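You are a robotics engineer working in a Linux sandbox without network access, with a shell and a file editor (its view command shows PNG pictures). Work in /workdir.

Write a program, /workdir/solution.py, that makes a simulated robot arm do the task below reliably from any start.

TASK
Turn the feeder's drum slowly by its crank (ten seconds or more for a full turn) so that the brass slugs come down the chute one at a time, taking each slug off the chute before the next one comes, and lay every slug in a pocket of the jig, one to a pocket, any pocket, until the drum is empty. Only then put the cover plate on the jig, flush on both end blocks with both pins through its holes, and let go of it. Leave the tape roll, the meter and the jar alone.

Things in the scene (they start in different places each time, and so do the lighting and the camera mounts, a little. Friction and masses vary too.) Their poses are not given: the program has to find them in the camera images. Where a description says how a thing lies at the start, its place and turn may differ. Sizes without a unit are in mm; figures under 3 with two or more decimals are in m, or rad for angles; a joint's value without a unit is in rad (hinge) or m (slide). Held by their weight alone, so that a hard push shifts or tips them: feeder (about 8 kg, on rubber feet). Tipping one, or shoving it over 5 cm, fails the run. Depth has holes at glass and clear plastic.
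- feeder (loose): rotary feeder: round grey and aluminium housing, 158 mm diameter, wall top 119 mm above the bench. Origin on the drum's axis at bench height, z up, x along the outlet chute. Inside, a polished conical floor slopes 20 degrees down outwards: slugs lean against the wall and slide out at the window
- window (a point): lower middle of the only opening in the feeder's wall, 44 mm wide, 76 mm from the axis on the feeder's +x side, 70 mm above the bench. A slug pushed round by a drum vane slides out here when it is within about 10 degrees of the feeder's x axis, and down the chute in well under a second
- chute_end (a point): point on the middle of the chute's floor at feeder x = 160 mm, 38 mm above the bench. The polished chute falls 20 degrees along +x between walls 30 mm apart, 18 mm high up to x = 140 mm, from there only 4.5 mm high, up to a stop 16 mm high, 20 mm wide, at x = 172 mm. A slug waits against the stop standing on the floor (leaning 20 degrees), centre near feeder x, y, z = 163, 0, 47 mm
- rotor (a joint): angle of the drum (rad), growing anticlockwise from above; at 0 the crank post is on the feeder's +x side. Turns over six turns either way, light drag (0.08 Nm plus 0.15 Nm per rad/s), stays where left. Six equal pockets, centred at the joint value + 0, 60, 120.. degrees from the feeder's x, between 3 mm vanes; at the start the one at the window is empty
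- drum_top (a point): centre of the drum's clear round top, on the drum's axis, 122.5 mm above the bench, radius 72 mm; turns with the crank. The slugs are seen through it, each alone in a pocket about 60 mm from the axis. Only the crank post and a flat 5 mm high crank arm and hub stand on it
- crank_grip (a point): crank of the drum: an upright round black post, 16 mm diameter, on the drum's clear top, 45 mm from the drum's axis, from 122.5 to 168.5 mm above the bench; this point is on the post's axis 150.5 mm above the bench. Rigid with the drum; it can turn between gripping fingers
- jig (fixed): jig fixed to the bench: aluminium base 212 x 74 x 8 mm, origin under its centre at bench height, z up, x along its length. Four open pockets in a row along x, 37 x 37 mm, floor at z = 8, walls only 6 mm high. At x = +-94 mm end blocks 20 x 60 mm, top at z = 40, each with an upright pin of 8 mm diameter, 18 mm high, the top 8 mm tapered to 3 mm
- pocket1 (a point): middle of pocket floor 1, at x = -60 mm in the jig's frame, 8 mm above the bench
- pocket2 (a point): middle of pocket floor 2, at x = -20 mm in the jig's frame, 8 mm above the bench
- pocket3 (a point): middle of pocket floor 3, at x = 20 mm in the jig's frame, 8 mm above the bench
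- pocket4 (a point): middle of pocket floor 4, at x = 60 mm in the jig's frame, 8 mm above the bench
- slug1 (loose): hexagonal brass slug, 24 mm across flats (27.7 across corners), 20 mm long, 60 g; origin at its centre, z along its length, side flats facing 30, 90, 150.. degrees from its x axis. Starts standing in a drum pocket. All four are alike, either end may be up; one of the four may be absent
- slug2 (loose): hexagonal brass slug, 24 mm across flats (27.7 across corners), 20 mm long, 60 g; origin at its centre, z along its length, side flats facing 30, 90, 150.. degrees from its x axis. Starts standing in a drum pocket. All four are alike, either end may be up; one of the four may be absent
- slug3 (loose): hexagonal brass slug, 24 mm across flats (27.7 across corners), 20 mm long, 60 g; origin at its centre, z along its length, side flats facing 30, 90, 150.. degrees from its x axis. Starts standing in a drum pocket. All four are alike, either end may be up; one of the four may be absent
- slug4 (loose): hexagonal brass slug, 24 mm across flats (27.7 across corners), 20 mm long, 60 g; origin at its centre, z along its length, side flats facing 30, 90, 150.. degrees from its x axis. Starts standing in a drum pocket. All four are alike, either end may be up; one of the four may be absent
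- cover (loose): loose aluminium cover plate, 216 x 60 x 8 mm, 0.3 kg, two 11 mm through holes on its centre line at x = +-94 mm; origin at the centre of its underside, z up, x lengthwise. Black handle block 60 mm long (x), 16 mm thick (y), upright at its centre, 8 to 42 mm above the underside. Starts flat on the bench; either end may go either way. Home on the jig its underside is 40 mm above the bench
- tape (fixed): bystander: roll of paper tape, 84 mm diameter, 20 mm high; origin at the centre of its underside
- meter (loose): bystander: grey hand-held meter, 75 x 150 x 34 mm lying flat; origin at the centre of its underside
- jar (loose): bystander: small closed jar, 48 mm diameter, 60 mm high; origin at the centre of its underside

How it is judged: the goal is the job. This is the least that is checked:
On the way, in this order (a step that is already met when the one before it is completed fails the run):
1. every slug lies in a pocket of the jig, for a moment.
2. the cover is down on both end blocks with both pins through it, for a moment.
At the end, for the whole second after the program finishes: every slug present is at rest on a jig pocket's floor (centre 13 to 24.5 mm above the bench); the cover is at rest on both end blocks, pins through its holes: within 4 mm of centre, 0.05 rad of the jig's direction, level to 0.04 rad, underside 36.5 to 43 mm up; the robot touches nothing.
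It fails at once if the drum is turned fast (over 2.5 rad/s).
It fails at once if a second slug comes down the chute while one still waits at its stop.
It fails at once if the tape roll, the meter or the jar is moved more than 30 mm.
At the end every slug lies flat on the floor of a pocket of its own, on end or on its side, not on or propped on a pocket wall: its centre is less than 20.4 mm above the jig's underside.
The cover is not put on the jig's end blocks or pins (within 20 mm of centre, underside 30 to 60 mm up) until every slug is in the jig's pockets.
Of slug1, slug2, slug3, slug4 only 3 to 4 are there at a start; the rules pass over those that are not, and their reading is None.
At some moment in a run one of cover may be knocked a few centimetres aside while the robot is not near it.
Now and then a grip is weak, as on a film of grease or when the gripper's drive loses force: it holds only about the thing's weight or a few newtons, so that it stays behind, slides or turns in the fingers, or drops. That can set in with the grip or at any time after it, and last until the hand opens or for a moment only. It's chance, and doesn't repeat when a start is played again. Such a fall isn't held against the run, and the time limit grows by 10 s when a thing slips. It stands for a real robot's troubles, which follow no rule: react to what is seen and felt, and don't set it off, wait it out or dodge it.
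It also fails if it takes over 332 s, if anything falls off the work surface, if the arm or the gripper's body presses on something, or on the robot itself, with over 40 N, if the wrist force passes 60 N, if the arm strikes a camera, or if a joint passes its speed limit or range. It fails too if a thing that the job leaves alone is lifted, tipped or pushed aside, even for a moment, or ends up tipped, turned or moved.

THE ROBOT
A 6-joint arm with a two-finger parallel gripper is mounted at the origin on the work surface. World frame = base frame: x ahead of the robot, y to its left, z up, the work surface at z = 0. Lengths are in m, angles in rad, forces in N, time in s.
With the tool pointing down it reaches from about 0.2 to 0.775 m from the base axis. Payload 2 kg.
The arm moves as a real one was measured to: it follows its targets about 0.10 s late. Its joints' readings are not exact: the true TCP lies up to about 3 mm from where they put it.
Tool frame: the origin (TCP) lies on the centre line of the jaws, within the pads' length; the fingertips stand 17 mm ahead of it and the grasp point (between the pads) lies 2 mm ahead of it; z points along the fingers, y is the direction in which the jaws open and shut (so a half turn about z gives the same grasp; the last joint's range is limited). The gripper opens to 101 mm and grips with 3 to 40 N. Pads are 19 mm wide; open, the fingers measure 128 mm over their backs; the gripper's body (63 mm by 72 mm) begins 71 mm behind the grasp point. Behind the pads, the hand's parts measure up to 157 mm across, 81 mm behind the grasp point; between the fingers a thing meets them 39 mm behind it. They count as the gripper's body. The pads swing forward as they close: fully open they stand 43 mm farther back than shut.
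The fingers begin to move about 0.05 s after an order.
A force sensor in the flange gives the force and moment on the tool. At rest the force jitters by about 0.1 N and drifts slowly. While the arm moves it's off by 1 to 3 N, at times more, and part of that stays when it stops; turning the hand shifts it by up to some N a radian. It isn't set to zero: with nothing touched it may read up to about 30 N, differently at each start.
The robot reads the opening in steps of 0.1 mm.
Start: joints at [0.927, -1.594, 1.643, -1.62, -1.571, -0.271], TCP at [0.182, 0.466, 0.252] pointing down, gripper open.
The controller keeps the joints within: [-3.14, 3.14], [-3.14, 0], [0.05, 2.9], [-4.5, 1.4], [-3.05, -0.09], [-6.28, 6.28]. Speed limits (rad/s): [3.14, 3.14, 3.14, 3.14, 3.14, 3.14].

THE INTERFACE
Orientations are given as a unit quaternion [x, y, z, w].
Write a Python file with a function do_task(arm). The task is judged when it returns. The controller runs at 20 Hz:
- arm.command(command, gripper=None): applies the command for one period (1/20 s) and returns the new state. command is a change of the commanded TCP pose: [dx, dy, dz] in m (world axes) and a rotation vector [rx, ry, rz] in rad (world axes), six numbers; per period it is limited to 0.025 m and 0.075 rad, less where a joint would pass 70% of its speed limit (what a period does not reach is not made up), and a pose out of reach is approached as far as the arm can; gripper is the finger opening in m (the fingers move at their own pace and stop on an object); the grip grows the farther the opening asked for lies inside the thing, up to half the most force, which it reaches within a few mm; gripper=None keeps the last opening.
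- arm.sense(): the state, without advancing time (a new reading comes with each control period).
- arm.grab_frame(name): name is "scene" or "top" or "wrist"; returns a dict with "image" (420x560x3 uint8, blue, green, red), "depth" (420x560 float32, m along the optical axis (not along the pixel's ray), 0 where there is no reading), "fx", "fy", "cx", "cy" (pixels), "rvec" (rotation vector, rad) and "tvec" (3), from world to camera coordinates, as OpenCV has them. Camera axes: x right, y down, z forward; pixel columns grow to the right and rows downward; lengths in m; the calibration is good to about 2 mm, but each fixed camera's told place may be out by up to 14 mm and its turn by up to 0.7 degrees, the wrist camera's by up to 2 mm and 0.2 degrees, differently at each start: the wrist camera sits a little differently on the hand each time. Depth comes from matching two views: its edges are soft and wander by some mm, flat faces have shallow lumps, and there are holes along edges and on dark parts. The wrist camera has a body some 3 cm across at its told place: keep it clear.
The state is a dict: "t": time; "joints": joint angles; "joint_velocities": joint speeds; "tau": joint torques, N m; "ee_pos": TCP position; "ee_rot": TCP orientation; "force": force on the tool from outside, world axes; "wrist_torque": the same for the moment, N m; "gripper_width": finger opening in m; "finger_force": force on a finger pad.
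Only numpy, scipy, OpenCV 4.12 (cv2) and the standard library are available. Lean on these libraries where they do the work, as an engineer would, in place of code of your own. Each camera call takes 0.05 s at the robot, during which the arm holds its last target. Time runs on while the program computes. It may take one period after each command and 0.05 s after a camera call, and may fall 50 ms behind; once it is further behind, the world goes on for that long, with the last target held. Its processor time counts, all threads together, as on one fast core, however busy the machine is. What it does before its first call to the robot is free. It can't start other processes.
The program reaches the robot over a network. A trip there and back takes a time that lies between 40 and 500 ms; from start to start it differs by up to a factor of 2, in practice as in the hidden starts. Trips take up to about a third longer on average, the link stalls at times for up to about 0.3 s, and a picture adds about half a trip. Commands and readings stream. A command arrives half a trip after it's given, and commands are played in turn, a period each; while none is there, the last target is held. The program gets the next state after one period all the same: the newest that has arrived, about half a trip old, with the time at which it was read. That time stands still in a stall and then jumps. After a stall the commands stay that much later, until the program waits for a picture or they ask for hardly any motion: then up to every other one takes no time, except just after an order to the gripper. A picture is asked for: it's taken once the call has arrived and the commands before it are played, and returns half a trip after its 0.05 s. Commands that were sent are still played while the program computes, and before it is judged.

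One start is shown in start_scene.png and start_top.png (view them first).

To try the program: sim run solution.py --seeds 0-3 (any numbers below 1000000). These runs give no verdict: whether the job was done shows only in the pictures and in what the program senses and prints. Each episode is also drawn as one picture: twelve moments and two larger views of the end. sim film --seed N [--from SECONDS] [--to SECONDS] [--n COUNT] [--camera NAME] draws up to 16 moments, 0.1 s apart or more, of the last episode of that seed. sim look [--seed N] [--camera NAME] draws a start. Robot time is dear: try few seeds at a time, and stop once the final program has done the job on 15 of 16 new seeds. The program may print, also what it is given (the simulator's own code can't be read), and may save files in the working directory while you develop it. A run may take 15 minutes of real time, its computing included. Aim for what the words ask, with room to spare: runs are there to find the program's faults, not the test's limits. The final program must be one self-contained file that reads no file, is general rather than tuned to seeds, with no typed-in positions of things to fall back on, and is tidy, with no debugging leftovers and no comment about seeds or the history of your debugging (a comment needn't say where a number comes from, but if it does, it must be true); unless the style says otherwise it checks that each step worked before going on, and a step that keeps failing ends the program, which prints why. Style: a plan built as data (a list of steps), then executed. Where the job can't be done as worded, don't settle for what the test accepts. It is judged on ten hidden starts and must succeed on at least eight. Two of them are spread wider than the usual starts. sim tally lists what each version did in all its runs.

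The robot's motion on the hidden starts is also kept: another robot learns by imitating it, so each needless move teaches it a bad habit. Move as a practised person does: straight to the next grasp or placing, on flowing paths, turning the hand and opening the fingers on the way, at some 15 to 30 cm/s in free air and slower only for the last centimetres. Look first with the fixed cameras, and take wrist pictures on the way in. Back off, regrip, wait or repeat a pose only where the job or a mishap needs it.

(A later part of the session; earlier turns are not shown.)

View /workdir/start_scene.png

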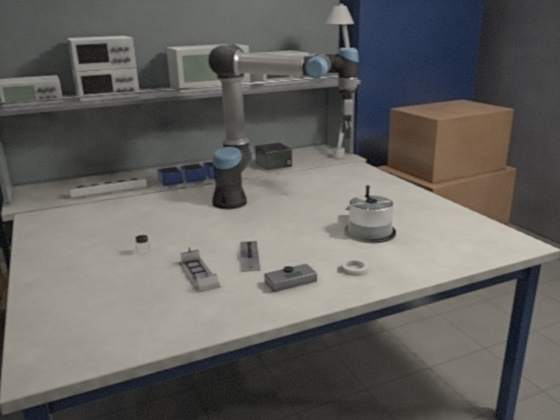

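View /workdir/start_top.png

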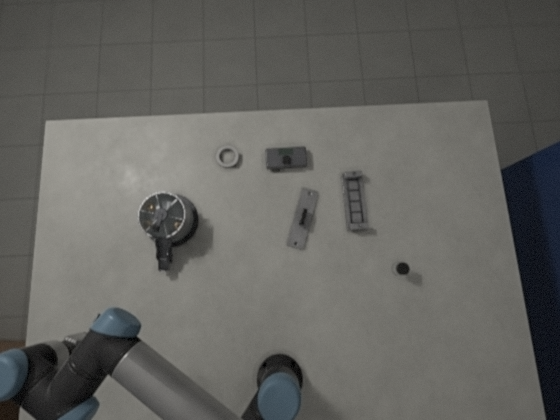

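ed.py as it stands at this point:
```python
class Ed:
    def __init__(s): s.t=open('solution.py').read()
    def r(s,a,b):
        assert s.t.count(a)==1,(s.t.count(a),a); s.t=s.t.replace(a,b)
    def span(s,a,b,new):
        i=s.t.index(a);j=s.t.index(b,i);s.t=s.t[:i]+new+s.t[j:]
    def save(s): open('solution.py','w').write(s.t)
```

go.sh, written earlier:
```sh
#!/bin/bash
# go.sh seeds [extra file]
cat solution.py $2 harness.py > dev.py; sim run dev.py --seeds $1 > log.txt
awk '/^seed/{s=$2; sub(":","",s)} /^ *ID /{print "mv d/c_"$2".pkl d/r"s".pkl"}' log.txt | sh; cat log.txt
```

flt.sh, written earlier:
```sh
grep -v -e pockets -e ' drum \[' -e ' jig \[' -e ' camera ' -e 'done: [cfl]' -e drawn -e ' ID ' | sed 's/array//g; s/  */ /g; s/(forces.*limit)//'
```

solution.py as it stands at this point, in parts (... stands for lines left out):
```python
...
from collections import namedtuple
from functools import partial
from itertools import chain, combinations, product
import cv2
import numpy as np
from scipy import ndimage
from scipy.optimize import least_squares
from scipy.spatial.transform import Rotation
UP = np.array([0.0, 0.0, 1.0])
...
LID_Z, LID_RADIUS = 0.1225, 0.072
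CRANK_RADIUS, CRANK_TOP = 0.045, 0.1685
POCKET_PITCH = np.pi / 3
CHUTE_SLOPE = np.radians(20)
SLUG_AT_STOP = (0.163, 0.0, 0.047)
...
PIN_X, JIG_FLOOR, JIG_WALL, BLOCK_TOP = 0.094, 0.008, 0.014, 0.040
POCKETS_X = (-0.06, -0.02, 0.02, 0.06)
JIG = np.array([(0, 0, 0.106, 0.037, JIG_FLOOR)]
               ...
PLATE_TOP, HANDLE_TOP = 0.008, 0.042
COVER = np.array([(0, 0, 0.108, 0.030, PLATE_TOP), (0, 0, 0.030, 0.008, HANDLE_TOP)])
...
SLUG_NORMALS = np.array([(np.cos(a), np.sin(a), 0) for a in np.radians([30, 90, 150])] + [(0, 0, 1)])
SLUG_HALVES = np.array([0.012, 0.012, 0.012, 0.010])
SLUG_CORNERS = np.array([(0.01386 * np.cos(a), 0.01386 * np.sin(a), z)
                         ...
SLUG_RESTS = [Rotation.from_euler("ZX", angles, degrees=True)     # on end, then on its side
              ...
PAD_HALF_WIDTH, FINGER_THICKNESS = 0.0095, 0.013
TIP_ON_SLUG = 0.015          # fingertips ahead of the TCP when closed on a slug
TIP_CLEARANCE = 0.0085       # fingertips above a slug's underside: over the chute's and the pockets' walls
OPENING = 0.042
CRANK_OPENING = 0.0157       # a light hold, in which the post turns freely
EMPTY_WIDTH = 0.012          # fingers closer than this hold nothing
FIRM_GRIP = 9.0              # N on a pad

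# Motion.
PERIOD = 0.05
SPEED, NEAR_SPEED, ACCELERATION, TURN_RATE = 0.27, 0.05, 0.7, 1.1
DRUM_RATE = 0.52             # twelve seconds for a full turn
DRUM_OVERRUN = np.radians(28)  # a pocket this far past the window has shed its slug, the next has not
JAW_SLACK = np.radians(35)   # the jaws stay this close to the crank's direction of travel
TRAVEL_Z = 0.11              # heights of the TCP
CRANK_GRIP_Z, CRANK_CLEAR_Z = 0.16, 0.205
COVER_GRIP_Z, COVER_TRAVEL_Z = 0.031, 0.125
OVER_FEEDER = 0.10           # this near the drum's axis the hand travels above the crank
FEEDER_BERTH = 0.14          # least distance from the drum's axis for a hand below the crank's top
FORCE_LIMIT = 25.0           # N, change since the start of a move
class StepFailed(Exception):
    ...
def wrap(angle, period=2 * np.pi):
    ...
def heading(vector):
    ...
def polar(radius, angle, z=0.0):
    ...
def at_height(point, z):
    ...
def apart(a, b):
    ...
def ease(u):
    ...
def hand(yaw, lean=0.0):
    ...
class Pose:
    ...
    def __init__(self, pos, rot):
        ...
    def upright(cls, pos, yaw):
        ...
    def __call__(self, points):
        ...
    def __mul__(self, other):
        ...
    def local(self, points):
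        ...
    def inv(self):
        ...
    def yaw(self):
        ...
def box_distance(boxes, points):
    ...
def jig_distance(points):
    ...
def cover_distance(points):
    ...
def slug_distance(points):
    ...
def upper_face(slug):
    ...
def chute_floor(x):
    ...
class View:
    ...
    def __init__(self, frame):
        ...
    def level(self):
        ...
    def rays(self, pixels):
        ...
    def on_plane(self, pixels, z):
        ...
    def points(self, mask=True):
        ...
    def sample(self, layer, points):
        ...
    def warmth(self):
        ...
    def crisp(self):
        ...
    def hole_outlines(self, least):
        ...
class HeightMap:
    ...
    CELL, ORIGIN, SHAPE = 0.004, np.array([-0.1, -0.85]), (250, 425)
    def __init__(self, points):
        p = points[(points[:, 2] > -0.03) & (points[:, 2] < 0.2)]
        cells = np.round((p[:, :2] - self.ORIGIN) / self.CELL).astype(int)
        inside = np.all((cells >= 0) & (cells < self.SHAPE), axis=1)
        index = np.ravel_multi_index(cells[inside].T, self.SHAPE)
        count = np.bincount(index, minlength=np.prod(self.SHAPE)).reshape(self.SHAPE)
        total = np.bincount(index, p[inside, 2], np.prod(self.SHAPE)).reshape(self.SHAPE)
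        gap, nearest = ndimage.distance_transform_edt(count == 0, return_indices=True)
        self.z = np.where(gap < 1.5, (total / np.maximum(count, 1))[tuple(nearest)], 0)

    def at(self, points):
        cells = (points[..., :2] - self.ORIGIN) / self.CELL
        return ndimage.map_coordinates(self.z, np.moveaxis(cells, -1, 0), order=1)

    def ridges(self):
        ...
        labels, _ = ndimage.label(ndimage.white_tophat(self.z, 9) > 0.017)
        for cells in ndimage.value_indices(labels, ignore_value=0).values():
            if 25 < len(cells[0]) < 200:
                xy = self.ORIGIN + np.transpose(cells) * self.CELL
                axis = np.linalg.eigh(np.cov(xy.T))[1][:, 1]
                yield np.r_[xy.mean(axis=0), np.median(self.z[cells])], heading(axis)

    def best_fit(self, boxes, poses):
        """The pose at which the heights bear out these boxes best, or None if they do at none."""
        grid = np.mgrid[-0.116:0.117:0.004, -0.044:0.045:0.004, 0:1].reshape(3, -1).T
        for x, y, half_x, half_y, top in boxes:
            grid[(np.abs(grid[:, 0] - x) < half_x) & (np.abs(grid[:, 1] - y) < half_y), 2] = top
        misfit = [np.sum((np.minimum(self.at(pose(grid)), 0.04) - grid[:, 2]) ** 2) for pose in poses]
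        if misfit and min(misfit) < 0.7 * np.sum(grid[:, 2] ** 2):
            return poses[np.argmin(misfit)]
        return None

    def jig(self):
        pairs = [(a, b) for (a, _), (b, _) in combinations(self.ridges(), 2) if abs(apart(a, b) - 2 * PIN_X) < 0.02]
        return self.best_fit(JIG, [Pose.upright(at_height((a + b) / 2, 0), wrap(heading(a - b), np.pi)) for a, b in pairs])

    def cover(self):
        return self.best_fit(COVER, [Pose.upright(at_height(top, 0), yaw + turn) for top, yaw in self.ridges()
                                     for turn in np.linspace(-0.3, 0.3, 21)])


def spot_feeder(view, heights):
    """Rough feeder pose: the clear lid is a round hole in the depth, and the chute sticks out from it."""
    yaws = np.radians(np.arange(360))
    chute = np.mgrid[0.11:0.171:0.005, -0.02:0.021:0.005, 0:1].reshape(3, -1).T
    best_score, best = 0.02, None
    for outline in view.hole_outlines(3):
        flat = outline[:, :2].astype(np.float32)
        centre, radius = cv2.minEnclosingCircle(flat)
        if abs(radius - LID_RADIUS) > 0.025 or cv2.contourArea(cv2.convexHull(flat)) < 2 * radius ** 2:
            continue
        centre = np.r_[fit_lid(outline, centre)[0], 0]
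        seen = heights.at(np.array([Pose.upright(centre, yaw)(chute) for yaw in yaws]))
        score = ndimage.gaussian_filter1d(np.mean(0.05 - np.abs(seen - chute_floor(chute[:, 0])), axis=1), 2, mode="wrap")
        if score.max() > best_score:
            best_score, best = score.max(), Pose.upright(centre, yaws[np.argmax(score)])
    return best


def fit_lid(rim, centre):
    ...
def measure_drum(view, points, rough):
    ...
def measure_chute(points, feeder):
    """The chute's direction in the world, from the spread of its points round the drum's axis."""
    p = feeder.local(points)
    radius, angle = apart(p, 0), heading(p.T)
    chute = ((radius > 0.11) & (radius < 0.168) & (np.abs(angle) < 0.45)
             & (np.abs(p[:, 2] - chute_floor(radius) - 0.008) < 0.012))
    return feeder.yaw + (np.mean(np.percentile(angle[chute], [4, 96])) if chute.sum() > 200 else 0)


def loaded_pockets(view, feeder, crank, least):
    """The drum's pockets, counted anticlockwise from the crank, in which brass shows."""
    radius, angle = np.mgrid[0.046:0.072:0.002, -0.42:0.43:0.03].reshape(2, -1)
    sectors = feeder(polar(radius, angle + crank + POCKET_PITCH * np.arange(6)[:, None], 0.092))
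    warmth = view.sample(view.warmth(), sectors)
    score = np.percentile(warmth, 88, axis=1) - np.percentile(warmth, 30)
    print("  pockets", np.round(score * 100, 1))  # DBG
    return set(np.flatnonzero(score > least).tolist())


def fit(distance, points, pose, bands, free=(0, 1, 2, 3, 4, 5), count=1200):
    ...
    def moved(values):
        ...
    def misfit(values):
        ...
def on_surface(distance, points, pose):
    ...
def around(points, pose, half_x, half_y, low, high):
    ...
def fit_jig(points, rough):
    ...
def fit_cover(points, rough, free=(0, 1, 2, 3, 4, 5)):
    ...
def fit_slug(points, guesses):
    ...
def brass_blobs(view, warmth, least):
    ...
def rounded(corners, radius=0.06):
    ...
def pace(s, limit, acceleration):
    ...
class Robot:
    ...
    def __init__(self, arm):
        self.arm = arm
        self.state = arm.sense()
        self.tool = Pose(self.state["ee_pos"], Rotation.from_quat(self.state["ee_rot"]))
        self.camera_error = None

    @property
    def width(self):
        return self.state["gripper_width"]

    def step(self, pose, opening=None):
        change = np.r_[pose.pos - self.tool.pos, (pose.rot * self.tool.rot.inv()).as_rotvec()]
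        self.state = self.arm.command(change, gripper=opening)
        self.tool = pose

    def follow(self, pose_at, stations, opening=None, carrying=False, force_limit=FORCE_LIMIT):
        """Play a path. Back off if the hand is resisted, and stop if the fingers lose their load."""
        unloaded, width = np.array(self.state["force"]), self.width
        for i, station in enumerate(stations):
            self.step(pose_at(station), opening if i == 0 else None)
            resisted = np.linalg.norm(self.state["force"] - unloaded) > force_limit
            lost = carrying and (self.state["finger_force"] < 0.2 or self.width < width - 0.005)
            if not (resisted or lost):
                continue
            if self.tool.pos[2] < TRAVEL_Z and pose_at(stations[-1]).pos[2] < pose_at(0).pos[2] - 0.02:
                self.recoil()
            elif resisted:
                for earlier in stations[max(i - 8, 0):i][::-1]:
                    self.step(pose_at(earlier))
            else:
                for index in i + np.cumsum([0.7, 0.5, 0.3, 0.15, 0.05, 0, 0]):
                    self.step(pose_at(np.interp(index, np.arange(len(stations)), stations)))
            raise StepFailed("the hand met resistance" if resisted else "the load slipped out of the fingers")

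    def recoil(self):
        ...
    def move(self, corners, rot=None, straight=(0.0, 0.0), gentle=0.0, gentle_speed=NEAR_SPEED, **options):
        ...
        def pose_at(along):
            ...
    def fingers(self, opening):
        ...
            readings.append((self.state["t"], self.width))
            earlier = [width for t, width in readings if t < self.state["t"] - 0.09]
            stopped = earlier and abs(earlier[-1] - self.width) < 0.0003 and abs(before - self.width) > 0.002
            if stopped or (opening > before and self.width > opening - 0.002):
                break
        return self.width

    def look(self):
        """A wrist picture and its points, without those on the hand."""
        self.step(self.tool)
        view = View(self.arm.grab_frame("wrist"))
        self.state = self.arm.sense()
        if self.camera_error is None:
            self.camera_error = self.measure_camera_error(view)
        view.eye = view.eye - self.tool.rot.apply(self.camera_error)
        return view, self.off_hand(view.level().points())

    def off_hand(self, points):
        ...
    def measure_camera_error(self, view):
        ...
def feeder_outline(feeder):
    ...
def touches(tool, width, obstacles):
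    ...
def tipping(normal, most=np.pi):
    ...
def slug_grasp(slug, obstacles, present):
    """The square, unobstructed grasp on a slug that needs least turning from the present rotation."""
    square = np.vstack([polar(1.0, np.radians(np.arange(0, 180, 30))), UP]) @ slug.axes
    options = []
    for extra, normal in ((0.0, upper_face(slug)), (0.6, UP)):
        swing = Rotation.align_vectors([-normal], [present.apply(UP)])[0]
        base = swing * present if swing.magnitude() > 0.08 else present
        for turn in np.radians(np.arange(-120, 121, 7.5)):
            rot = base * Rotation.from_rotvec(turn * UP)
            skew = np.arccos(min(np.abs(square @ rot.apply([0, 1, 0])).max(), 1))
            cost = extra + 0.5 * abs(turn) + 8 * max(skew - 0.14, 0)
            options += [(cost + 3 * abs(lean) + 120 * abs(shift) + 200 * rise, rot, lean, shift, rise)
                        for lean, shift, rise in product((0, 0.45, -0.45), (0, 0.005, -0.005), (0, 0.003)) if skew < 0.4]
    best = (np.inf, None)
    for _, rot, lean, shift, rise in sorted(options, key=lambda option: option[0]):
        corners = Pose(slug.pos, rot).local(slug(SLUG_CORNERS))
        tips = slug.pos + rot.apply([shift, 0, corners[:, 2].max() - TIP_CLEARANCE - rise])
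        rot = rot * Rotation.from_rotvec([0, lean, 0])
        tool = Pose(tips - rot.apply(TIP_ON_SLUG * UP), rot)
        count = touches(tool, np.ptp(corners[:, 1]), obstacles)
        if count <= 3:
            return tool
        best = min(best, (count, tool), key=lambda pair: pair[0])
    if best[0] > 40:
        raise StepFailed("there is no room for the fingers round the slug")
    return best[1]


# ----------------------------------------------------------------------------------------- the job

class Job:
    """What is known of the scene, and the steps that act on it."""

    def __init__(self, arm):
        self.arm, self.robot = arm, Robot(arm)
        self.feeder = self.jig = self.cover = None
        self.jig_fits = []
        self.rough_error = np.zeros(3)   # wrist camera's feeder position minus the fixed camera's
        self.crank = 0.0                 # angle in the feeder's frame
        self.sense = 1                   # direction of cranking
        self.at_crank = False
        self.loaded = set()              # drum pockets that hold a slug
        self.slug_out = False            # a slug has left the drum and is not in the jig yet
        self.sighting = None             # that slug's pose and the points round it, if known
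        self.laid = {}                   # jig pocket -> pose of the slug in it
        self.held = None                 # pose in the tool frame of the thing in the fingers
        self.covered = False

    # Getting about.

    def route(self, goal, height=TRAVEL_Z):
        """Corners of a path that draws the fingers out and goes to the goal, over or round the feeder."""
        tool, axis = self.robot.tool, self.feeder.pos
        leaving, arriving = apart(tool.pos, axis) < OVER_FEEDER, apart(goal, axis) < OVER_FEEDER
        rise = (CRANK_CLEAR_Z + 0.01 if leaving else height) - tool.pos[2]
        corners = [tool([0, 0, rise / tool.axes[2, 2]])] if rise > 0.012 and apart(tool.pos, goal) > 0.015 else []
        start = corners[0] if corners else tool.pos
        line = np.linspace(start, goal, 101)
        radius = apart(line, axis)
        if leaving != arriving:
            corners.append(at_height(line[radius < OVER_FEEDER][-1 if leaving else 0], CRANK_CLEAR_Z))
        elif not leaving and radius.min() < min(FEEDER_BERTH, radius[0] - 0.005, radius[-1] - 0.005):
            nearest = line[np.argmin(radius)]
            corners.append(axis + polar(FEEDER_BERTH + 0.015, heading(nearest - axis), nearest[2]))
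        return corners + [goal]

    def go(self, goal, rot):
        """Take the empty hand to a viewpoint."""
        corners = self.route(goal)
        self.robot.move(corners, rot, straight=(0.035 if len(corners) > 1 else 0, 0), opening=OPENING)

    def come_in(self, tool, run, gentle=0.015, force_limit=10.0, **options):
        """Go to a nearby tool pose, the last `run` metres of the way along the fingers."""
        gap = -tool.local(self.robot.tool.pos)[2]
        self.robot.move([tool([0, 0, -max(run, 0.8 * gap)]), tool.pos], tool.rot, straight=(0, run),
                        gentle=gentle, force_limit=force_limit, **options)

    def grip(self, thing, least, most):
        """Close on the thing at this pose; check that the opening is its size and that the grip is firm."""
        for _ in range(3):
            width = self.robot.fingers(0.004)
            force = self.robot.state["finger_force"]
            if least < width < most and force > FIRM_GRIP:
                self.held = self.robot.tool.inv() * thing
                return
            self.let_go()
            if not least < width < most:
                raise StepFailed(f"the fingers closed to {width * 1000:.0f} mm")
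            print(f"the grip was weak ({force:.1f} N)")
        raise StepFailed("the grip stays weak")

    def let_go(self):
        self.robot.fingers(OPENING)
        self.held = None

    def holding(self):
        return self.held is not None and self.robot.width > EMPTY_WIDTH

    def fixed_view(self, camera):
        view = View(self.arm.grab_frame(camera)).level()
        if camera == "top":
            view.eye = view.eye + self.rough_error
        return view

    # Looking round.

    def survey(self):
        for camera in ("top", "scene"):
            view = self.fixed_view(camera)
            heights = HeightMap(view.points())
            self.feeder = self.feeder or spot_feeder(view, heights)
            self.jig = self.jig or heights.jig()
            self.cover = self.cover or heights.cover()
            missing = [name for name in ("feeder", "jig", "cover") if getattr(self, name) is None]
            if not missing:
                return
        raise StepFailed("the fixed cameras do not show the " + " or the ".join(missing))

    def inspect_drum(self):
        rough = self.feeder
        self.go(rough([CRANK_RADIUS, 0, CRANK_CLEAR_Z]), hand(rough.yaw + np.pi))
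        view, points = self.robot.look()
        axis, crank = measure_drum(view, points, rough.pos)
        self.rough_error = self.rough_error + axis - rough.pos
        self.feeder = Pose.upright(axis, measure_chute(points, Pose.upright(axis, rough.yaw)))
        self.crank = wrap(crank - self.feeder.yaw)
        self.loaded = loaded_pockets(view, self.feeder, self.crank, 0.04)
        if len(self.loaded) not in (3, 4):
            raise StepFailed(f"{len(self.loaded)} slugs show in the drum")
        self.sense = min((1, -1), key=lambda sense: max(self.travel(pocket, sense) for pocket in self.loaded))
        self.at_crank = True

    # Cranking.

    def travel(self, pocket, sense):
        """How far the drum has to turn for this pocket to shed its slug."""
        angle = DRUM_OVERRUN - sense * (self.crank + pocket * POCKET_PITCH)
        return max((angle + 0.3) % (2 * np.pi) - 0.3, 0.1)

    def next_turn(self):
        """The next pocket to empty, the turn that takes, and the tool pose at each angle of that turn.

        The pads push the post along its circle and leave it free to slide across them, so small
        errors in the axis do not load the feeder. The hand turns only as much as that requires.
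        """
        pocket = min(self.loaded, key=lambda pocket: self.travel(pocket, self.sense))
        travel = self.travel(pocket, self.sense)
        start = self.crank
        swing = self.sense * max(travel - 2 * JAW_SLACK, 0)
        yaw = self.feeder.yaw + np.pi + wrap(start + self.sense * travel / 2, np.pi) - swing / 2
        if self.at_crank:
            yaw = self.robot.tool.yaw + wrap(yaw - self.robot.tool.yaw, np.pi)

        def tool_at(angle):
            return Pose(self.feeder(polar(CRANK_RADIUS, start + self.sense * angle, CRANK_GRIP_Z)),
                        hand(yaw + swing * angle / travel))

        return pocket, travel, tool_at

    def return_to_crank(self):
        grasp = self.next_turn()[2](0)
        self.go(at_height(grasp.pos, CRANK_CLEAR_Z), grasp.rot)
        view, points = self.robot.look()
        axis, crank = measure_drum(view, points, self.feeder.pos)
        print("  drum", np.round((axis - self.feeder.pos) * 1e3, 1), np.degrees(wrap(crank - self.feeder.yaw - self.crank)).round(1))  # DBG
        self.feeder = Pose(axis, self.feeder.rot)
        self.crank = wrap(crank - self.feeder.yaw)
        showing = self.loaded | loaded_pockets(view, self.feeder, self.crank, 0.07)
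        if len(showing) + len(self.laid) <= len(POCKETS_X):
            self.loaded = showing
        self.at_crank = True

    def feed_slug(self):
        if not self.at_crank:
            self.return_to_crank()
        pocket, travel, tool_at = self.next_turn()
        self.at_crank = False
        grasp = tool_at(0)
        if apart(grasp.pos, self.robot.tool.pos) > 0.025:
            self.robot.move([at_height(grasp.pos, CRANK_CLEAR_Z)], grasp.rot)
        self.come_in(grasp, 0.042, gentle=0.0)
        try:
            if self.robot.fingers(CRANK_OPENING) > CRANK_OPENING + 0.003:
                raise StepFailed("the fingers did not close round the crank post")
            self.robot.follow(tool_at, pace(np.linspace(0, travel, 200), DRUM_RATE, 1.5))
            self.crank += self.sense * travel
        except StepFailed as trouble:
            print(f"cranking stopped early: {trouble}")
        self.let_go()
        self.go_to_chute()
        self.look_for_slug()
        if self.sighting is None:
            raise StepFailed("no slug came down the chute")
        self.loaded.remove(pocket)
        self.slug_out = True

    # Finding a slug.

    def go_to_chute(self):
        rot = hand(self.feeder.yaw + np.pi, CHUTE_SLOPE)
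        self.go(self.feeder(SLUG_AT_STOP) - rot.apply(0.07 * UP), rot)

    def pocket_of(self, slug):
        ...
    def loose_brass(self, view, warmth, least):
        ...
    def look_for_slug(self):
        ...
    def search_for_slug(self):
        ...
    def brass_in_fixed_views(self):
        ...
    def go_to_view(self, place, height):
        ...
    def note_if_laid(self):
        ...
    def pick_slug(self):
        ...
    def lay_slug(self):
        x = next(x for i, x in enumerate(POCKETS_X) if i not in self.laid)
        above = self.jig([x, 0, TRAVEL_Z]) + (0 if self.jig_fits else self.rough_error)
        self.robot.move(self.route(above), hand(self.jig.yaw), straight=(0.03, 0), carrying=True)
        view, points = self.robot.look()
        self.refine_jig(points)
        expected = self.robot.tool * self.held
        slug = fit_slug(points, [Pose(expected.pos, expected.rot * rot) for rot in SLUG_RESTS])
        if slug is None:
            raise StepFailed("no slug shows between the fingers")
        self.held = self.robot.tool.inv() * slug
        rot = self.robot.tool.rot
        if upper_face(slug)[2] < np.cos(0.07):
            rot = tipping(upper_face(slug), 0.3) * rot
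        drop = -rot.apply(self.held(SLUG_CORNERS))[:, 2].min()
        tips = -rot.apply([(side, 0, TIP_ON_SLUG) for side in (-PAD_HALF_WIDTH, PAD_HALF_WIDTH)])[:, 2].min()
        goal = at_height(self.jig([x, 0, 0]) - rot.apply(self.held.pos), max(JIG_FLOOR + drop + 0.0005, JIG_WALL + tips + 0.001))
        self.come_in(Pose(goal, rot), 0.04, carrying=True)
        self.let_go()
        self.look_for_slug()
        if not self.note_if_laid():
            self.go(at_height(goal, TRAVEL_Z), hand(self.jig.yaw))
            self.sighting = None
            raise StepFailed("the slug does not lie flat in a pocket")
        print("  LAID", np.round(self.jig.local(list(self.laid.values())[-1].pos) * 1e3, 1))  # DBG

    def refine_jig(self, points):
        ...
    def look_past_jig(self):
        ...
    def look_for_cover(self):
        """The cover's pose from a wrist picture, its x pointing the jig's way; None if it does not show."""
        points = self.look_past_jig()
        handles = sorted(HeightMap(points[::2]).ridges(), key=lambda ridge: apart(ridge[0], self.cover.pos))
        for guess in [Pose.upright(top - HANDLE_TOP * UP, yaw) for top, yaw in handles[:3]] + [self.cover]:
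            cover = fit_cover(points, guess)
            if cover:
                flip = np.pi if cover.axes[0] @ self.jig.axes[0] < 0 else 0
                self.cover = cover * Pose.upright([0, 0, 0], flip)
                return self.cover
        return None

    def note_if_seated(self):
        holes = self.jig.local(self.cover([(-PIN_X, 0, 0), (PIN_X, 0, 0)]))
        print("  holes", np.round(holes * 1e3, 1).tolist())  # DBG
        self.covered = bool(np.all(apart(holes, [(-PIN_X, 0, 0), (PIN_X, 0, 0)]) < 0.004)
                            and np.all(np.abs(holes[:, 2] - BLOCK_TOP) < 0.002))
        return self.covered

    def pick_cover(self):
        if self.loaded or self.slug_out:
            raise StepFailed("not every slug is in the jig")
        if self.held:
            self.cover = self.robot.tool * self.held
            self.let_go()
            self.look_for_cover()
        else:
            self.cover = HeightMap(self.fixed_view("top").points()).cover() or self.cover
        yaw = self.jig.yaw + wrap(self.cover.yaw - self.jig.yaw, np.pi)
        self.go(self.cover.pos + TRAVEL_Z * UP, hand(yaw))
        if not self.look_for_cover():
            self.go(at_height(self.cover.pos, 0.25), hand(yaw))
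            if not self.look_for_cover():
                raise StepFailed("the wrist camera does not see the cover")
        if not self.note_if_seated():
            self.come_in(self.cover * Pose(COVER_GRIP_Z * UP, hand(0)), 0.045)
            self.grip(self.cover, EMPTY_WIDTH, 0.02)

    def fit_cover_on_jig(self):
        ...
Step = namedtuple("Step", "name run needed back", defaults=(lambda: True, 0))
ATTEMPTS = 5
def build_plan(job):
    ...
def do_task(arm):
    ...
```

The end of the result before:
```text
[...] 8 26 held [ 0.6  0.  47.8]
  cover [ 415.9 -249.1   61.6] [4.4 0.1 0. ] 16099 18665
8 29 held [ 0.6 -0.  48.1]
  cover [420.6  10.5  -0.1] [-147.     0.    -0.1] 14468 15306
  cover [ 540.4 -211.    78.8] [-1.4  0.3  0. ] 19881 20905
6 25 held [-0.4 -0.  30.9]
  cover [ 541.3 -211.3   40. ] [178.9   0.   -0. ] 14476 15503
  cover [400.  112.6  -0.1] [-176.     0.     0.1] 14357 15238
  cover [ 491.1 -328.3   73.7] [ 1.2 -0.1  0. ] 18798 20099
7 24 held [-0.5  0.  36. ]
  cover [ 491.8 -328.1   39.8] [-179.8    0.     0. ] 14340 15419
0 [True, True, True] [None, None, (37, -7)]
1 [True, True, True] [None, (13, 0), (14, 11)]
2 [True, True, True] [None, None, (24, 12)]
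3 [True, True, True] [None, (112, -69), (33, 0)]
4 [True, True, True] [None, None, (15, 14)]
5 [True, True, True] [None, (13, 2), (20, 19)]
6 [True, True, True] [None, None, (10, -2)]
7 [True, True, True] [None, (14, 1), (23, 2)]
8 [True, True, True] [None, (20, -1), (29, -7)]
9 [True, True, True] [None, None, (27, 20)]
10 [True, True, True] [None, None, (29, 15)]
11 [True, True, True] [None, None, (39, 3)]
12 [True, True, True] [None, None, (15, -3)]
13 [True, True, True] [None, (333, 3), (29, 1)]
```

```bash
cd /workdir; python3 - <<'E'
from ed import *
e=Ed()
e.span('    def survey(','    def inspect_drum','''    def survey(self):
        view = self.fixed_view("top")
        heights = HeightMap(view.points())
        self.feeder = self.feeder or spot_feeder(view, heights)
        self.jig = self.jig or heights.jig()
        self.cover = self.cover or heights.cover()   # looked for again when its turn comes
        if not (self.feeder and self.jig):
            raise StepFailed(f"the top camera does not show the {'jig' if self.feeder else 'feeder'}")

''')
e.r('''        self.z = np.where(gap < 1.5, (total / np.maximum(count, 1))[tuple(nearest)], 0)

    def at(self, points):
        cells = (points[..., :2] - self.ORIGIN) / self.CELL
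        return ndimage.map_coordinates(self.z, np.moveaxis(cells, -1, 0), order=1)
''','''        self.seen = gap < 1.5
        self.z = np.where(self.seen, (total / np.maximum(count, 1))[tuple(nearest)], 0)

    def at(self, points, hidden=0.0):
        cells = (points[..., :2] - self.ORIGIN) / self.CELL
        return ndimage.map_coordinates(np.where(self.seen, self.z, hidden), np.moveaxis(cells, -1, 0), order=1)
''')
e.r('''        seen = heights.at(np.array([Pose.upright(centre, yaw)(chute) for yaw in yaws]))''','''        # Where the arm hides the bench, the chute is as likely as not: count half its height.
        seen = heights.at(np.array([Pose.upright(centre, yaw)(chute) for yaw in yaws]), hidden=0.022)''')
e.r('best_score, best = 0.02, None','best_score, best = 0.015, None')
e.r('def best_fit(self, boxes, poses)','def best_fit(self, boxes, poses, tolerance)');e.r('< 0.7 * np.sum(grid','< tolerance * np.sum(grid')
e.span('        pairs = [(a, b)','\n\ndef spot_feeder','''        poses = [Pose.upright(at_height((a + b) / 2, 0), wrap(heading(a - b), np.pi))
                 for (a, _), (b, _) in combinations(self.ridges(), 2) if abs(apart(a, b) - 2 * PIN_X) < 0.02]
        return self.best_fit(JIG, poses, 0.5)

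    def cover(self):
        poses = [Pose.upright(at_height(top, 0), yaw + turn)
                 for top, yaw in self.ridges() for turn in np.linspace(-0.3, 0.3, 13)]
        return self.best_fit(COVER, poses, 0.45)
''')
e.r('''        misfit = [np.sum((np.minimum(self.at(pose(grid)), 0.04) - grid[:, 2]) ** 2) for pose in poses]
        if misfit and min(misfit) < tolerance * np.sum(grid[:, 2] ** 2):
            return poses[np.argmin(misfit)]
        return None
''','''        if not poses:
            return None
        seen = np.minimum(self.at(np.array([pose(grid) for pose in poses])), 0.04)
        misfit = np.sum((seen - grid[:, 2]) ** 2, axis=1) / np.sum(grid[:, 2] ** 2)
        print("  misfit", misfit.min().round(2))  # DBG
        return poses[np.argmin(misfit)] if misfit.min() < tolerance else None
''')
e.span('    chute = ((radius > 0.11)','\n\ndef loaded_pockets','''    angle = angle[(radius > 0.11) & (radius < 0.168) & (np.abs(angle) < 0.8)
                  & (np.abs(p[:, 2] - chute_floor(radius) - 0.008) < 0.012)]
    if len(angle) < 200:
        return feeder.yaw
    middle = max(np.linspace(-0.6, 0.6, 49), key=lambda a: np.sum(np.abs(angle - a) < 0.15))
    return feeder.yaw + np.mean(np.percentile(angle[np.abs(angle - middle) < 0.28], [4, 96]))
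''')
# guarded paths
e.span('    def follow(','                self.recoil()','''    def follow(self, pose_at, stations, opening=None, slipped=None, force_limit=FORCE_LIMIT, descending=False):
        """Play a path. Back off if the hand is resisted, and stop as soon as `slipped()` holds."""
        unloaded = np.array(self.state["force"])
        for i, station in enumerate(stations):
            self.step(pose_at(station), opening if i == 0 else None)
            resisted = np.linalg.norm(self.state["force"] - unloaded) > force_limit
            if not (resisted or (slipped and slipped())):
                continue
            if descending:
''')
e.r('"the load slipped out of the fingers"','"the fingers lost their hold"')
e.t=e.t.replace('carrying=True','slipped=self.robot.empty')
e.r('''    def step(self, pose''','''    def empty(self):
        return self.state["finger_force"] < 0.2 or self.width < EMPTY_WIDTH

    def step(self, pose''')
e.r('gentle=gentle, force_limit=force_limit, **options','gentle=gentle, force_limit=force_limit, descending=True, **options')
e.r('force_limit=10.0','force_limit=12.0')
e.r('return self.held is not None and self.robot.width > EMPTY_WIDTH','return self.held is not None and not self.robot.empty()')
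e.r('''    def look(self):''','''    def close_softly(self, opening):
        """Close to an opening too slowly to knock what the first finger meets."""
        for width in np.r_[np.arange(self.width - 0.002, opening, -0.002), [opening] * 3]:
            self.step(self.tool, width)

    def look(self):''')
e.r('''        self.state = self.arm.sense()
        if self.camera''','''        self.state = self.arm.sense()
        at_rest = np.abs(self.state["joint_velocities"]).max() < 0.01
        if at_rest and np.linalg.norm(self.state["ee_pos"] - self.tool.pos) > 0.004:   # the target was out of reach
            self.tool = self.reported_pose()
        if self.camera''')
e.r('''        self.tool = Pose(self.state["ee_pos"], Rotation.from_quat(self.state["ee_rot"]))
        self.camera_error = None
''','''        self.tool = self.reported_pose()
        self.camera_error = None

    def reported_pose(self):
        return Pose(self.state["ee_pos"], Rotation.from_quat(self.state["ee_rot"]))
''')
e.span('        self.come_in(grasp, 0.042, gentle=0.0)','    # Finding a slug','''        self.come_in(grasp, 0.03, gentle=0.0, opening=CRANK_OPENING + 0.012)
        self.robot.close_softly(CRANK_OPENING)
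        closed_by = self.robot.state["t"] + 0.8
        try:
            self.robot.follow(tool_at, pace(np.linspace(0, travel, 200), DRUM_RATE, 1.5),
                              slipped=lambda: self.robot.state["t"] > closed_by and self.robot.width > CRANK_OPENING + 0.004)
        except StepFailed as trouble:
            print(f"cranking stopped early: {trouble}")
        self.crank = heading(self.feeder.local(self.robot.tool.pos))
        self.let_go()
        self.go_to_chute()
        # A pocket that was already past the window is not cranked on: its slug is searched for instead.
        if not self.look_for_slug() and travel > LEAST_TURN:
            raise StepFailed("no slug came down the chute")
        self.loaded.remove(pocket)
        self.slug_out = True

''')
e.r('- 0.3, 0.1)','- 0.3, LEAST_TURN)');e.r('JAW_SLACK = ','LEAST_TURN = 0.1\nJAW_SLACK = ')
e.span('        handles = sorted(','            cover = fit_cover(points, guess)','''        handles = sorted(HeightMap(points[::2]).ridges(), key=lambda ridge: apart(ridge[0], self.robot.tool.pos))
        guesses = [Pose.upright(top - HANDLE_TOP * UP, yaw) for top, yaw in handles[:4]]
        for guess in filter(None, guesses + [self.cover]):
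''')
e.span('    def pick_cover','        if not self.note_if_seated()','''    def find_cover(self):
        """Get the hand above the cover and measure it there. It may have been knocked aside or dropped."""
        if self.held:
            self.cover = self.robot.tool * self.held
            self.let_go()
            self.look_for_cover()
        else:
            self.cover = HeightMap(self.fixed_view("top").points()).cover() or self.cover
        sweep = list(np.linspace(self.jig.pos, self.feeder.pos, 4)[:3])
        while True:
            if self.cover:
                self.go(self.cover(TRAVEL_Z * UP), hand(self.jig.yaw + wrap(self.cover.yaw - self.jig.yaw, np.pi)))
                if self.look_for_cover():
                    return
            if not sweep:
                raise StepFailed("the cover is nowhere to be seen")
            self.go_to_view(sweep.pop(0), 0.22)
            self.cover = self.look_for_cover()

    def pick_cover(self):
        if self.loaded or self.slug_out:
            raise StepFailed("not every slug is in the jig")
        self.find_cover()
''')
e.save()
E
cat > fault2.py <<'E'

_bp=build_plan
def build_plan(job):
    global ATTEMPTS; ATTEMPTS=6
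    p=_bp(job)
    def see():
        job.go(job.jig([-.04,0,TRAVEL_Z]),hand(job.jig.yaw)); job.refine_jig(job.robot.look()[1])
    return p[:1]+[Step('see',see)]+p[-2:]
def FAULT(s,c,g):
    if not hasattr(s,'rng'):
        s.rng=np.random.default_rng(int(abs(s.frames[0][1]['tvec'][0])*1e7)); s.cnt=None; s.k=0
    if g==0.004:
        s.k+=1
        s.cnt=int(s.rng.integers(30,60)) if s.k<=2 else None
    elif g is not None: s.cnt=None
    if s.cnt is not None:
        s.cnt-=1
        if s.cnt==0: print('INJECT',s.log[-1][2]['ee_pos'].round(3)); g=s.log[-1][2]['gripper_width']+0.002
        if s.cnt==-3: g=0.004; s.cnt=None
    return c,g
E
time bash go.sh 10-14 fault2.py | sh flt.sh
```

```text
seed 10: ran (20.38 s, 1.1 s of it while the program computed)
 peaks : {'wrist_N': 4.88, 'joint_speed': 0.23}
 printed:
 [0.3 f0] misfit 0.19
 [0.3 f0] misfit 0.18
 [4.1 f1] done: see
 [4.5 f2] misfit 0.2
 [6.4 f3] cover [488.7 33.5 0. ] [-153.5 -0.05 -0.06] 14590 15492
 [6.4 f3] holes [[-210.0, 173.8, 0.1], [-50.1, 272.7, -0.1]]
 [7.9 f3] done: pick up the cover
 [9.2 f3] INJECT [ 0.546 -0.088 0.125]
 [9.7 f3] trying again to put the cover on the jig: the fingers lost their hold
 [10.5 f4] cover [ 583. -127.4 -0.2] [162.07 0.23 0.67] 6074 8484
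 [10.5 f4] cover [ 556.1 -194.6 42.4] [-142.64 -2.8 91.67] 563 3296
 [10.5 f4] cover [ 586.2 -118.1 0. ] [169.46 -0.02 0.21] 10201 10970
 [11.7 f5] cover [ 587.2 -118.4 -0.1] [169.62 0.03 -0.03] 14639 15485
 [11.7 f5] holes [[-111.6, 89.4, -0.1], [75.6, 72.6, -0.1]]
 [13.2 f5] done: pick up the cover
 [14.8 f6] cover [ 597.4 -200.6 93.4] [-5.24 0.04 -0. ] 19496 20569
 [15.3 f6] INJECT [ 0.598 -0.201 0.097]
 [15.9 f6] trying again to put the cover on the jig: the fingers lost their hold
 [16.5 f7] cover [ 597.5 -200.7 76.1] [-5.24 0.01 -0. ] 17069 18247
 [19.1 f8] cover [ 598. -200.9 40. ] [174.64 -0. 0.01] 14270 15279
 [19.1 f8] holes [[-93.8, 0.0, 40.0], [94.2, -0.4, 40.0]]
 [19.1 f8] done: put the cover on the jig
seed 11: ran (20.88 s, 0.62 s of it while the program computed)
 peaks : {'wrist_N': 33.95, 'joint_speed': 0.42}
 printed:
 [0.2 f0] misfit 0.18
 [0.2 f0] misfit 0.19
 [4.6 f1] done: see
 [4.9 f2] misfit 0.19
 [6.9 f3] cover [ 435.3 -100.5 -0.1] [158.09 -0.02 0.14] 14894 15824
 [6.9 f3] holes [[-43.1, 345.0, -0.0], [110.4, 236.6, -0.1]]
 [8.4 f3] done: pick up the cover
 [9.5 f3] INJECT [ 0.448 -0.203 0.125]
 [10.1 f3] trying again to put the cover on the jig: the fingers lost their hold
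 [10.9 f4] cover [ 444.3 -406. 4.8] [-167.07 0.08 -0.38] 1382 1714
 [10.9 f4] cover [ 458. -279.8 -0. ] [178.37 -0.06 -0.06] 11300 12073
 [11.8 f5] cover [ 458. -279.7 -0. ] [178.24 -0.03 -0.07] 14594 15449
 [11.8 f5] holes [[-76.4, 135.6, 0.0], [105.1, 86.7, -0.1]]
 [13.3 f5] done: pick up the cover
 [14.9 f6] cover [ 469.8 -391.2 93.3] [13.32 0.07 -0. ] 19468 20601
 [15.4 f6] INJECT [ 0.469 -0.391 0.109]
 [16.1 f6] trying again to put the cover on the jig: the fingers lost their hold
 [16.8 f7] cover [ 469.6 -391.2 77.7] [13.32 0.23 0. ] 17395 18586
 [19.5 f8] cover [ 469. -390.9 40. ] [-167.15 -0.03 0.08] 14220 15294
 [19.5 f8] holes [[-94.6, 1.3, 40.0], [93.4, -0.3, 39.9]]
 [19.5 f8] done: put the cover on the jig
seed 12: ran (12.63 s, 0.46 s of it while the program computed)
 peaks : {'wrist_N': 4.52, 'joint_speed': 0.25}
 printed:
 [0.2 f0] misfit 0.14
 [0.2 f0] misfit 0.16
 [4.0 f1] done: see
 [4.2 f2] misfit 0.16
 [5.7 f3] cover [438.8 -48.5 -0. ] [-159.03 0.03 -0.03] 15077 15993
 [5.7 f3] holes [[-283.3, 74.8, -0.1], [-111.1, 150.3, 0.0]]
 [7.1 f3] done: pick up the cover
 [9.1 f4] cover [ 628.9 -170.1 93.2] [-2.68 0.2 -0. ] 19958 20968
 [9.3 f4] INJECT [ 0.631 -0.17 0.123]
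 [9.9 f4] trying again to put the cover on the jig: the fingers lost their hold
 [10.6 f5] cover [ 630.1 -169.2 40. ] [176.76 0.01 -0.08] 16834 17986
 [11.3 f6] cover [ 630.7 -169.2 40. ] [176.46 0.1 -0.05] 14452 15535
 [11.3 f6] holes [[-93.9, 2.4, 39.8], [94.1, -0.4, 40.1]]
 [11.3 f6] done: pick up the cover
seed 13: ran (13.97 s, 0.72 s of it while the program computed)
 peaks : {'wrist_N': 4.32, 'joint_speed': 0.28}
 printed:
 [0.2 f0] misfit 0.15
 [0.2 f0] misfit 0.18
 [4.6 f1] done: see
 [4.8 f2] misfit 0.17
 [6.8 f3] cover [ 553.5 -128.3 -0.1] [-164.75 -0.01 -0.07] 14327 15249
 [6.8 f3] holes [[15.9, 263.0, -0.1], [203.9, 258.3, -0.1]]
 [8.3 f3] done: pick up the cover
 [10.5 f4] cover [ 523.3 -409.5 92.7] [16.69 -0.1 0. ] 20143 21408
 [10.6 f4] INJECT [ 0.523 -0.409 0.125]
 [11.1 f4] trying again to put the cover on the jig: the fingers lost their hold
 [12.0 f5] cover [ 523.1 -410. 39.7] [-163.63 0.04 -0.04] 14858 15913
 [12.6 f6] cover [ 522.5 -409.6 39.8] [-162.96 -0.02 -0.04] 14497 15604
 [12.6 f6] holes [[-94.6, -0.4, 39.8], [93.4, 0.7, 39.7]]
 [12.6 f6] done: pick up the cover
seed 14: ran (51.27 s, 4.53 s of it while the program computed)
 peaks : {'wrist_N': 3.8, 'joint_speed': 0.26}
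 printed:
 [0.2 f0] misfit 0.15
 [0.2 f0] misfit 0.16
 [4.4 f1] done: see
 [4.6 f2] misfit 0.18
 [6.6 f3] cover [528.9 -64.7 -0. ] [-154.98 0.02 -0.18] 13761 14715
 [6.6 f3] holes [[-152.4, 245.3, -0.0], [-1.0, 356.8, 0.0]]
 [8.2 f3] done: pick up the cover
 [9.7 f3] INJECT [ 0.539 -0.263 0.125]
 [10.2 f3] trying again to put the cover on the jig: the fingers lost their hold
 [11.1 f4] cover [ 499.4 -398.2 4.6] [-168.17 0.28 -0.17] 1035 1319
 [11.1 f4] cover [ 474.6 -371.8 4.5] [168.75 0.27 -0.42] 968 1353
 [11.2 f4] cover [ 441.5 -338.3 23.2] [ 80. -2.27 -49.44] 150 342
 [11.2 f4] cover [ 407.6 -325.8 2.5] [ 90.84 1.38 -17.26] 36 204
 [11.2 f4] cover [ 541.9 -380.1 100. ] [-19.39 37.73 36.89] 80 150
 [12.3 f5] cover [ 520.7 -339.3 128.3] [166.59 16.19 74.97] 9 20
 [12.3 f5] cover [ 553.6 -390.1 156.3] [-137. -2.87 73.19] 25 78
 [12.3 f5] cover [ 450.3 -384.3 6.5] [173.53 51.21 -85.73] 70 186
 [12.3 f5] cover [ 448.8 -361.5 6.4] [ 88.99 -11.87 -3.35] 191 665
 [12.4 f5] cover [ 536.2 -367.6 23.7] [-11.6 -1.18 -64.72] 379 805
 [13.1 f6] cover [ 531.1 -397.5 184.5] [-179.36 26.67 -42.97] 19 68
 [13.1 f6] cover [ 501.4 -340. 101.7] [162.23 22.05 84.77] 9 11
 [13.2 f6] cover [ 486.7 -413.5 135.9] [-138.54 34.36 47.11] 20 51
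 [13.2 f6] cover [ 490.5 -324.4 6. ] [142.69 -1.7 -3.51] 464 779
 [13.2 f6] cover [ 530. -379.2 33.5] [-13.89 1.92 49.25] 62 498
 [14.8 f7] cover [ 515. -172.8 137.8] [-179.54 68.74 -18.43] 18 38
 [14.8 f7] cover [534.2 -85.6 121.4] [ 97.31 -1.44 -128.19] 9 22
 [14.8 f7] cover [509.4 -86.6 13.5] [ 66.28 6.77 -83.37] 37 81
 [14.8 f7] cover [393.7 -94.6 3.9] [-163.44 1.64 14.73] 46 146
 [16.5 f8] cover [559.3 82.9 134.6] [168.73 30.96 88.86] 11 16
 [16.5 f8] cover [575.6 28. 179.4] [-138.28 -25.01 -106.13] 15 30
 [16.6 f8] cover [556.8 33.4 146.7] [-15.06 -51.55 111.21] 17 38
 [16.7 f8] cover [527.3 115.8 1. ] [72.71 -0.97 -1.38] 479 795
 [16.7 f8] trying again to pick up the cover: the cover is nowhere to be seen
 [16.9 f9] misfit 0.45
 [19.5 f10] cover [ 664.7 -357.7 9.6] [-146.45 -17.68 52.61] 159 661
 [19.6 f10] cover [ 616.4 -330.7 4.5] [69.9 0.28 -0.12] 821 1107
 [19.7 f10] cover [ 562.1 -313.3 21.4] [115.14 -10.71 -1.2 ] 661 3528
 [19.7 f10] cover [ 666.8 -308.8 -0.2] [64.62 2.79 4.64] 284 583
 [19.7 f10] cover [ 627.8 -378.1 21.5] [ 96.53 -0.06 -91.83] 514 1036
 [21.2 f11] cover [ 566.9 -364.1 197.5] [86.21 27.8 67.09] 40 107
 [21.2 f11] cover [ 507.9 -302.3 33.8] [ 67.9 6.82 -101.27] 243 1499
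 [21.2 f11] cover [ 633.2 -365. 4.4] [89.15 -0.29 0.32] 229 434
 [21.3 f11] cover [ 443.2 -354.2 -10.7] [ 72.68 -14. 61.46] 233 585
 [21.4 f11] cover [ 641.1 -364.1 5.5] [65.35 -1.22 -1.35] 222 428
 [22.9 f12] cover [ 599.8 -163.1 177.9] [168.93 -13.74 98.32] 20 85
 [22.9 f12] cover [ 512.5 -122.2 121.1] [116.33 17.47 83.55] 16 21
 [23.0 f12] cover [511.3 -91.4 12.4] [120.67 -14.5 78.26] 51 142
 [23.1 f12] cover [742.2 -11.5 26. ] [87.12 0.05 -0.08] 1935 2604
 [24.7 f13] cover [647.1 67.3 175.4] [-133.53 -14.46 77.65] 25 65
 [24.7 f13] cover [565.6 58.1 189.7] [116.02 51.67 -10.91] 69 114
 [24.8 f13] cover [584.1 125.3 16.3] [164.34 12.81 66.63] 47 642
 [24.8 f13] cover [ 643.6 177.2 -288.5] [179.91 -66.86 -86.03] 0 0
 [24.8 f13] trying again to pick up the cover: the cover is nowhere to be seen
 [25.0 f14] misfit 0.5
 [27.4 f15] cover [ 520.7 -367.4 167.1] [-134.69 -25.44 99.14] 16 43
 [27.5 f15] cover [ 500.8 -312.7 57.6] [155.42 -54.96 81.85] 333 1661
 [27.5 f15] cover [ 618.8 -331.2 105.3] [ 37.76 27.1 -72.52] 15 28
 [27.5 f15] cover [ 600.8 -296.8 -29.6] [179.97 -25.25 -54.46] 1011 1156
 [29.2 f16] cover [ 531.7 -137. 160.2] [ 74.15 7.63 103.68] 10 18
 [29.2 f16] cover [ 637.2 -118.7 72.1] [ 44.42 24.94 -77.58] 32 123
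 [29.2 f16] cover [620.1 -59. -0.3] [69.92 15.47 75. ] 43 87
 [29.3 f16] cover [483.9 -17.9 -4.2] [ 131.71 -2.39 -108.79] 25 83
 [30.9 f17] cover [616. 80.4 135.1] [69.47 62.55 76.73] 102 138
 [30.9 f17] cover [560.2 94.1 155.3] [ 70.7 22.94 -63.62] 93 407
 [31.0 f17] cover [650.3 161. 18.1] [169.65 -14.46 95.1 ] 792 2348
 [31.0 f17] cover [540. 177.7 39. ] [173.04 1.49 83.34] 692 2491
 [31.0 f17] trying again to pick up the cover: the cover is nowhere to be seen
 [31.2 f18] misfit 0.47
 [33.7 f19] cover [ 585.6 -317.9 24.8] [ 78.49 -14.2 2.43] 336 1375
 [33.7 f19] cover [ 606.9 -316.1 6.4] [59. -1.38 0.74] 468 722
 [33.8 f19] cover [ 459.8 -319.6 2.5] [ 36.67 -27.01 52.03] 1469 2068
 [33.8 f19] cover [ 638.9 -373.3 3.2] [66.21 0.63 3.61] 244 409
 [35.4 f20] cover [ 539.9 -126.2 150.6] [ 79.94 9.53 -93.7 ] 9 31
 [35.4 f20] cover [ 602.3 -147. 162.2] [46.53 40.18 41.21] 22 140
 [35.5 f20] cover [604.1 -94.2 108. ] [70.61 50.69 87.45] 58 120
 [35.5 f20] cover [548.2 -79.9 -3.9] [ 90.11 -24.16 -92.07] 43 94
 [37.1 f21] cover [608.4 61.7 167.4] [75.22 41.69 81.84] 63 81
 [37.1 f21] cover [566.3 56.9 180.5] [-157.08 -25.04 60.42] 25 84
 [37.2 f21] cover [670.1 99.6 33. ] [ 55.04 42.97 -91. ] 49 77
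 [37.2 f21] cover [ 627.2 178.9 -134.6] [ 17.97 -63.05 85.91] 0 0
 [37.2 f21] trying again to pick up the cover: the cover is nowhere to be seen
 [37.4 f22] misfit 0.53
 [39.9 f23] cover [ 559.4 -390.6 179.7] [-149.55 -11.12 76.98] 25 60
 [39.9 f23] cover [ 525.7 -372. 178.2] [ 93.2 61.46 -74.93] 45 89
 [39.9 f23] cover [ 634.6 -325.3 100.6] [ 48.95 47.3 -60.72] 32 58
 [40.0 f23] cover [ 593.7 -305.9 -8.9] [-168.07 -8.95 -2.2 ] 222 1737
 [41.6 f24] cover [ 586.4 -152.4 186.6] [68.47 57.2 75.67] 90 142
 [41.6 f24] cover [640.6 -69.5 53.2] [167.17 7.37 82.07] 152 293
 [41.6 f24] cover [ 509.4 -101.7 103. ] [126.27 27.7 71.51] 10 25
 [41.8 f24] cover [504.5 -70.8 17.2] [123.37 -13.59 86.31] 30 106
 [43.4 f25] cover [528.4 106.9 109. ] [108.36 31.42 88.97] 14 32
 [43.4 f25] cover [631.2 114.6 75.6] [80.02 29.03 91.27] 118 536
 [43.5 f25] cover [565.6 133.4 19.9] [ 79.34 -24.71 -85.04] 171 702
 [43.5 f25] cover [618.1 159.9 142.1] [170.8 -4.21 65.87] 134 208
 [43.5 f25] trying again to pick up the cover: the cover is nowhere to be seen
 [43.8 f26] misfit 0.5
 [46.4 f27] cover [ 593. -320.6 4.6] [-140.82 0.06 -0.03] 444 637
 [46.4 f27] cover [ 632. -373. 6.1] [98.69 -4.34 -0.99] 182 632
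 [46.4 f27] cover [ 457.1 -350.8 4.6] [ 66.75 -10.61 -7.32] 214 1232
 [46.4 f27] cover [ 654.5 -292.2 0.9] [-125.2 -2.2 0.12] 222 355
 [48.1 f28] cover [ 590.3 -165.8 195. ] [ 99.44 -18.77 66.2 ] 39 94
 [48.1 f28] cover [ 516.4 -132.8 167.8] [113.96 44.45 57.01] 31 160
 [48.1 f28] cover [604.5 -86.9 139.4] [96.42 15.2 67.59] 9 16
 [48.2 f28] cover [505.9 -68.7 36.1] [137.27 -13.83 58.22] 23 64
 [49.8 f29] cover [570. 79.2 183.4] [ 89.33 44.65 -75.62] 26 101
 [49.8 f29] cover [621.5 83. 142.7] [89.27 17.24 62.79] 81 453
 [49.8 f29] cover [525.6 120. 68.8] [109.98 39.44 86.93] 38 57
 [49.8 f29] cover [654.3 175.6 39.8] [168.8 -0.2 -84.12] 719 2054
 [49.8 f29] giving up: could not pick up the cover in 6 attempts: the cover is nowhere to be seen
5 run

real	2m9.686s
user	0m0.069s
sys	0m0.044s
```

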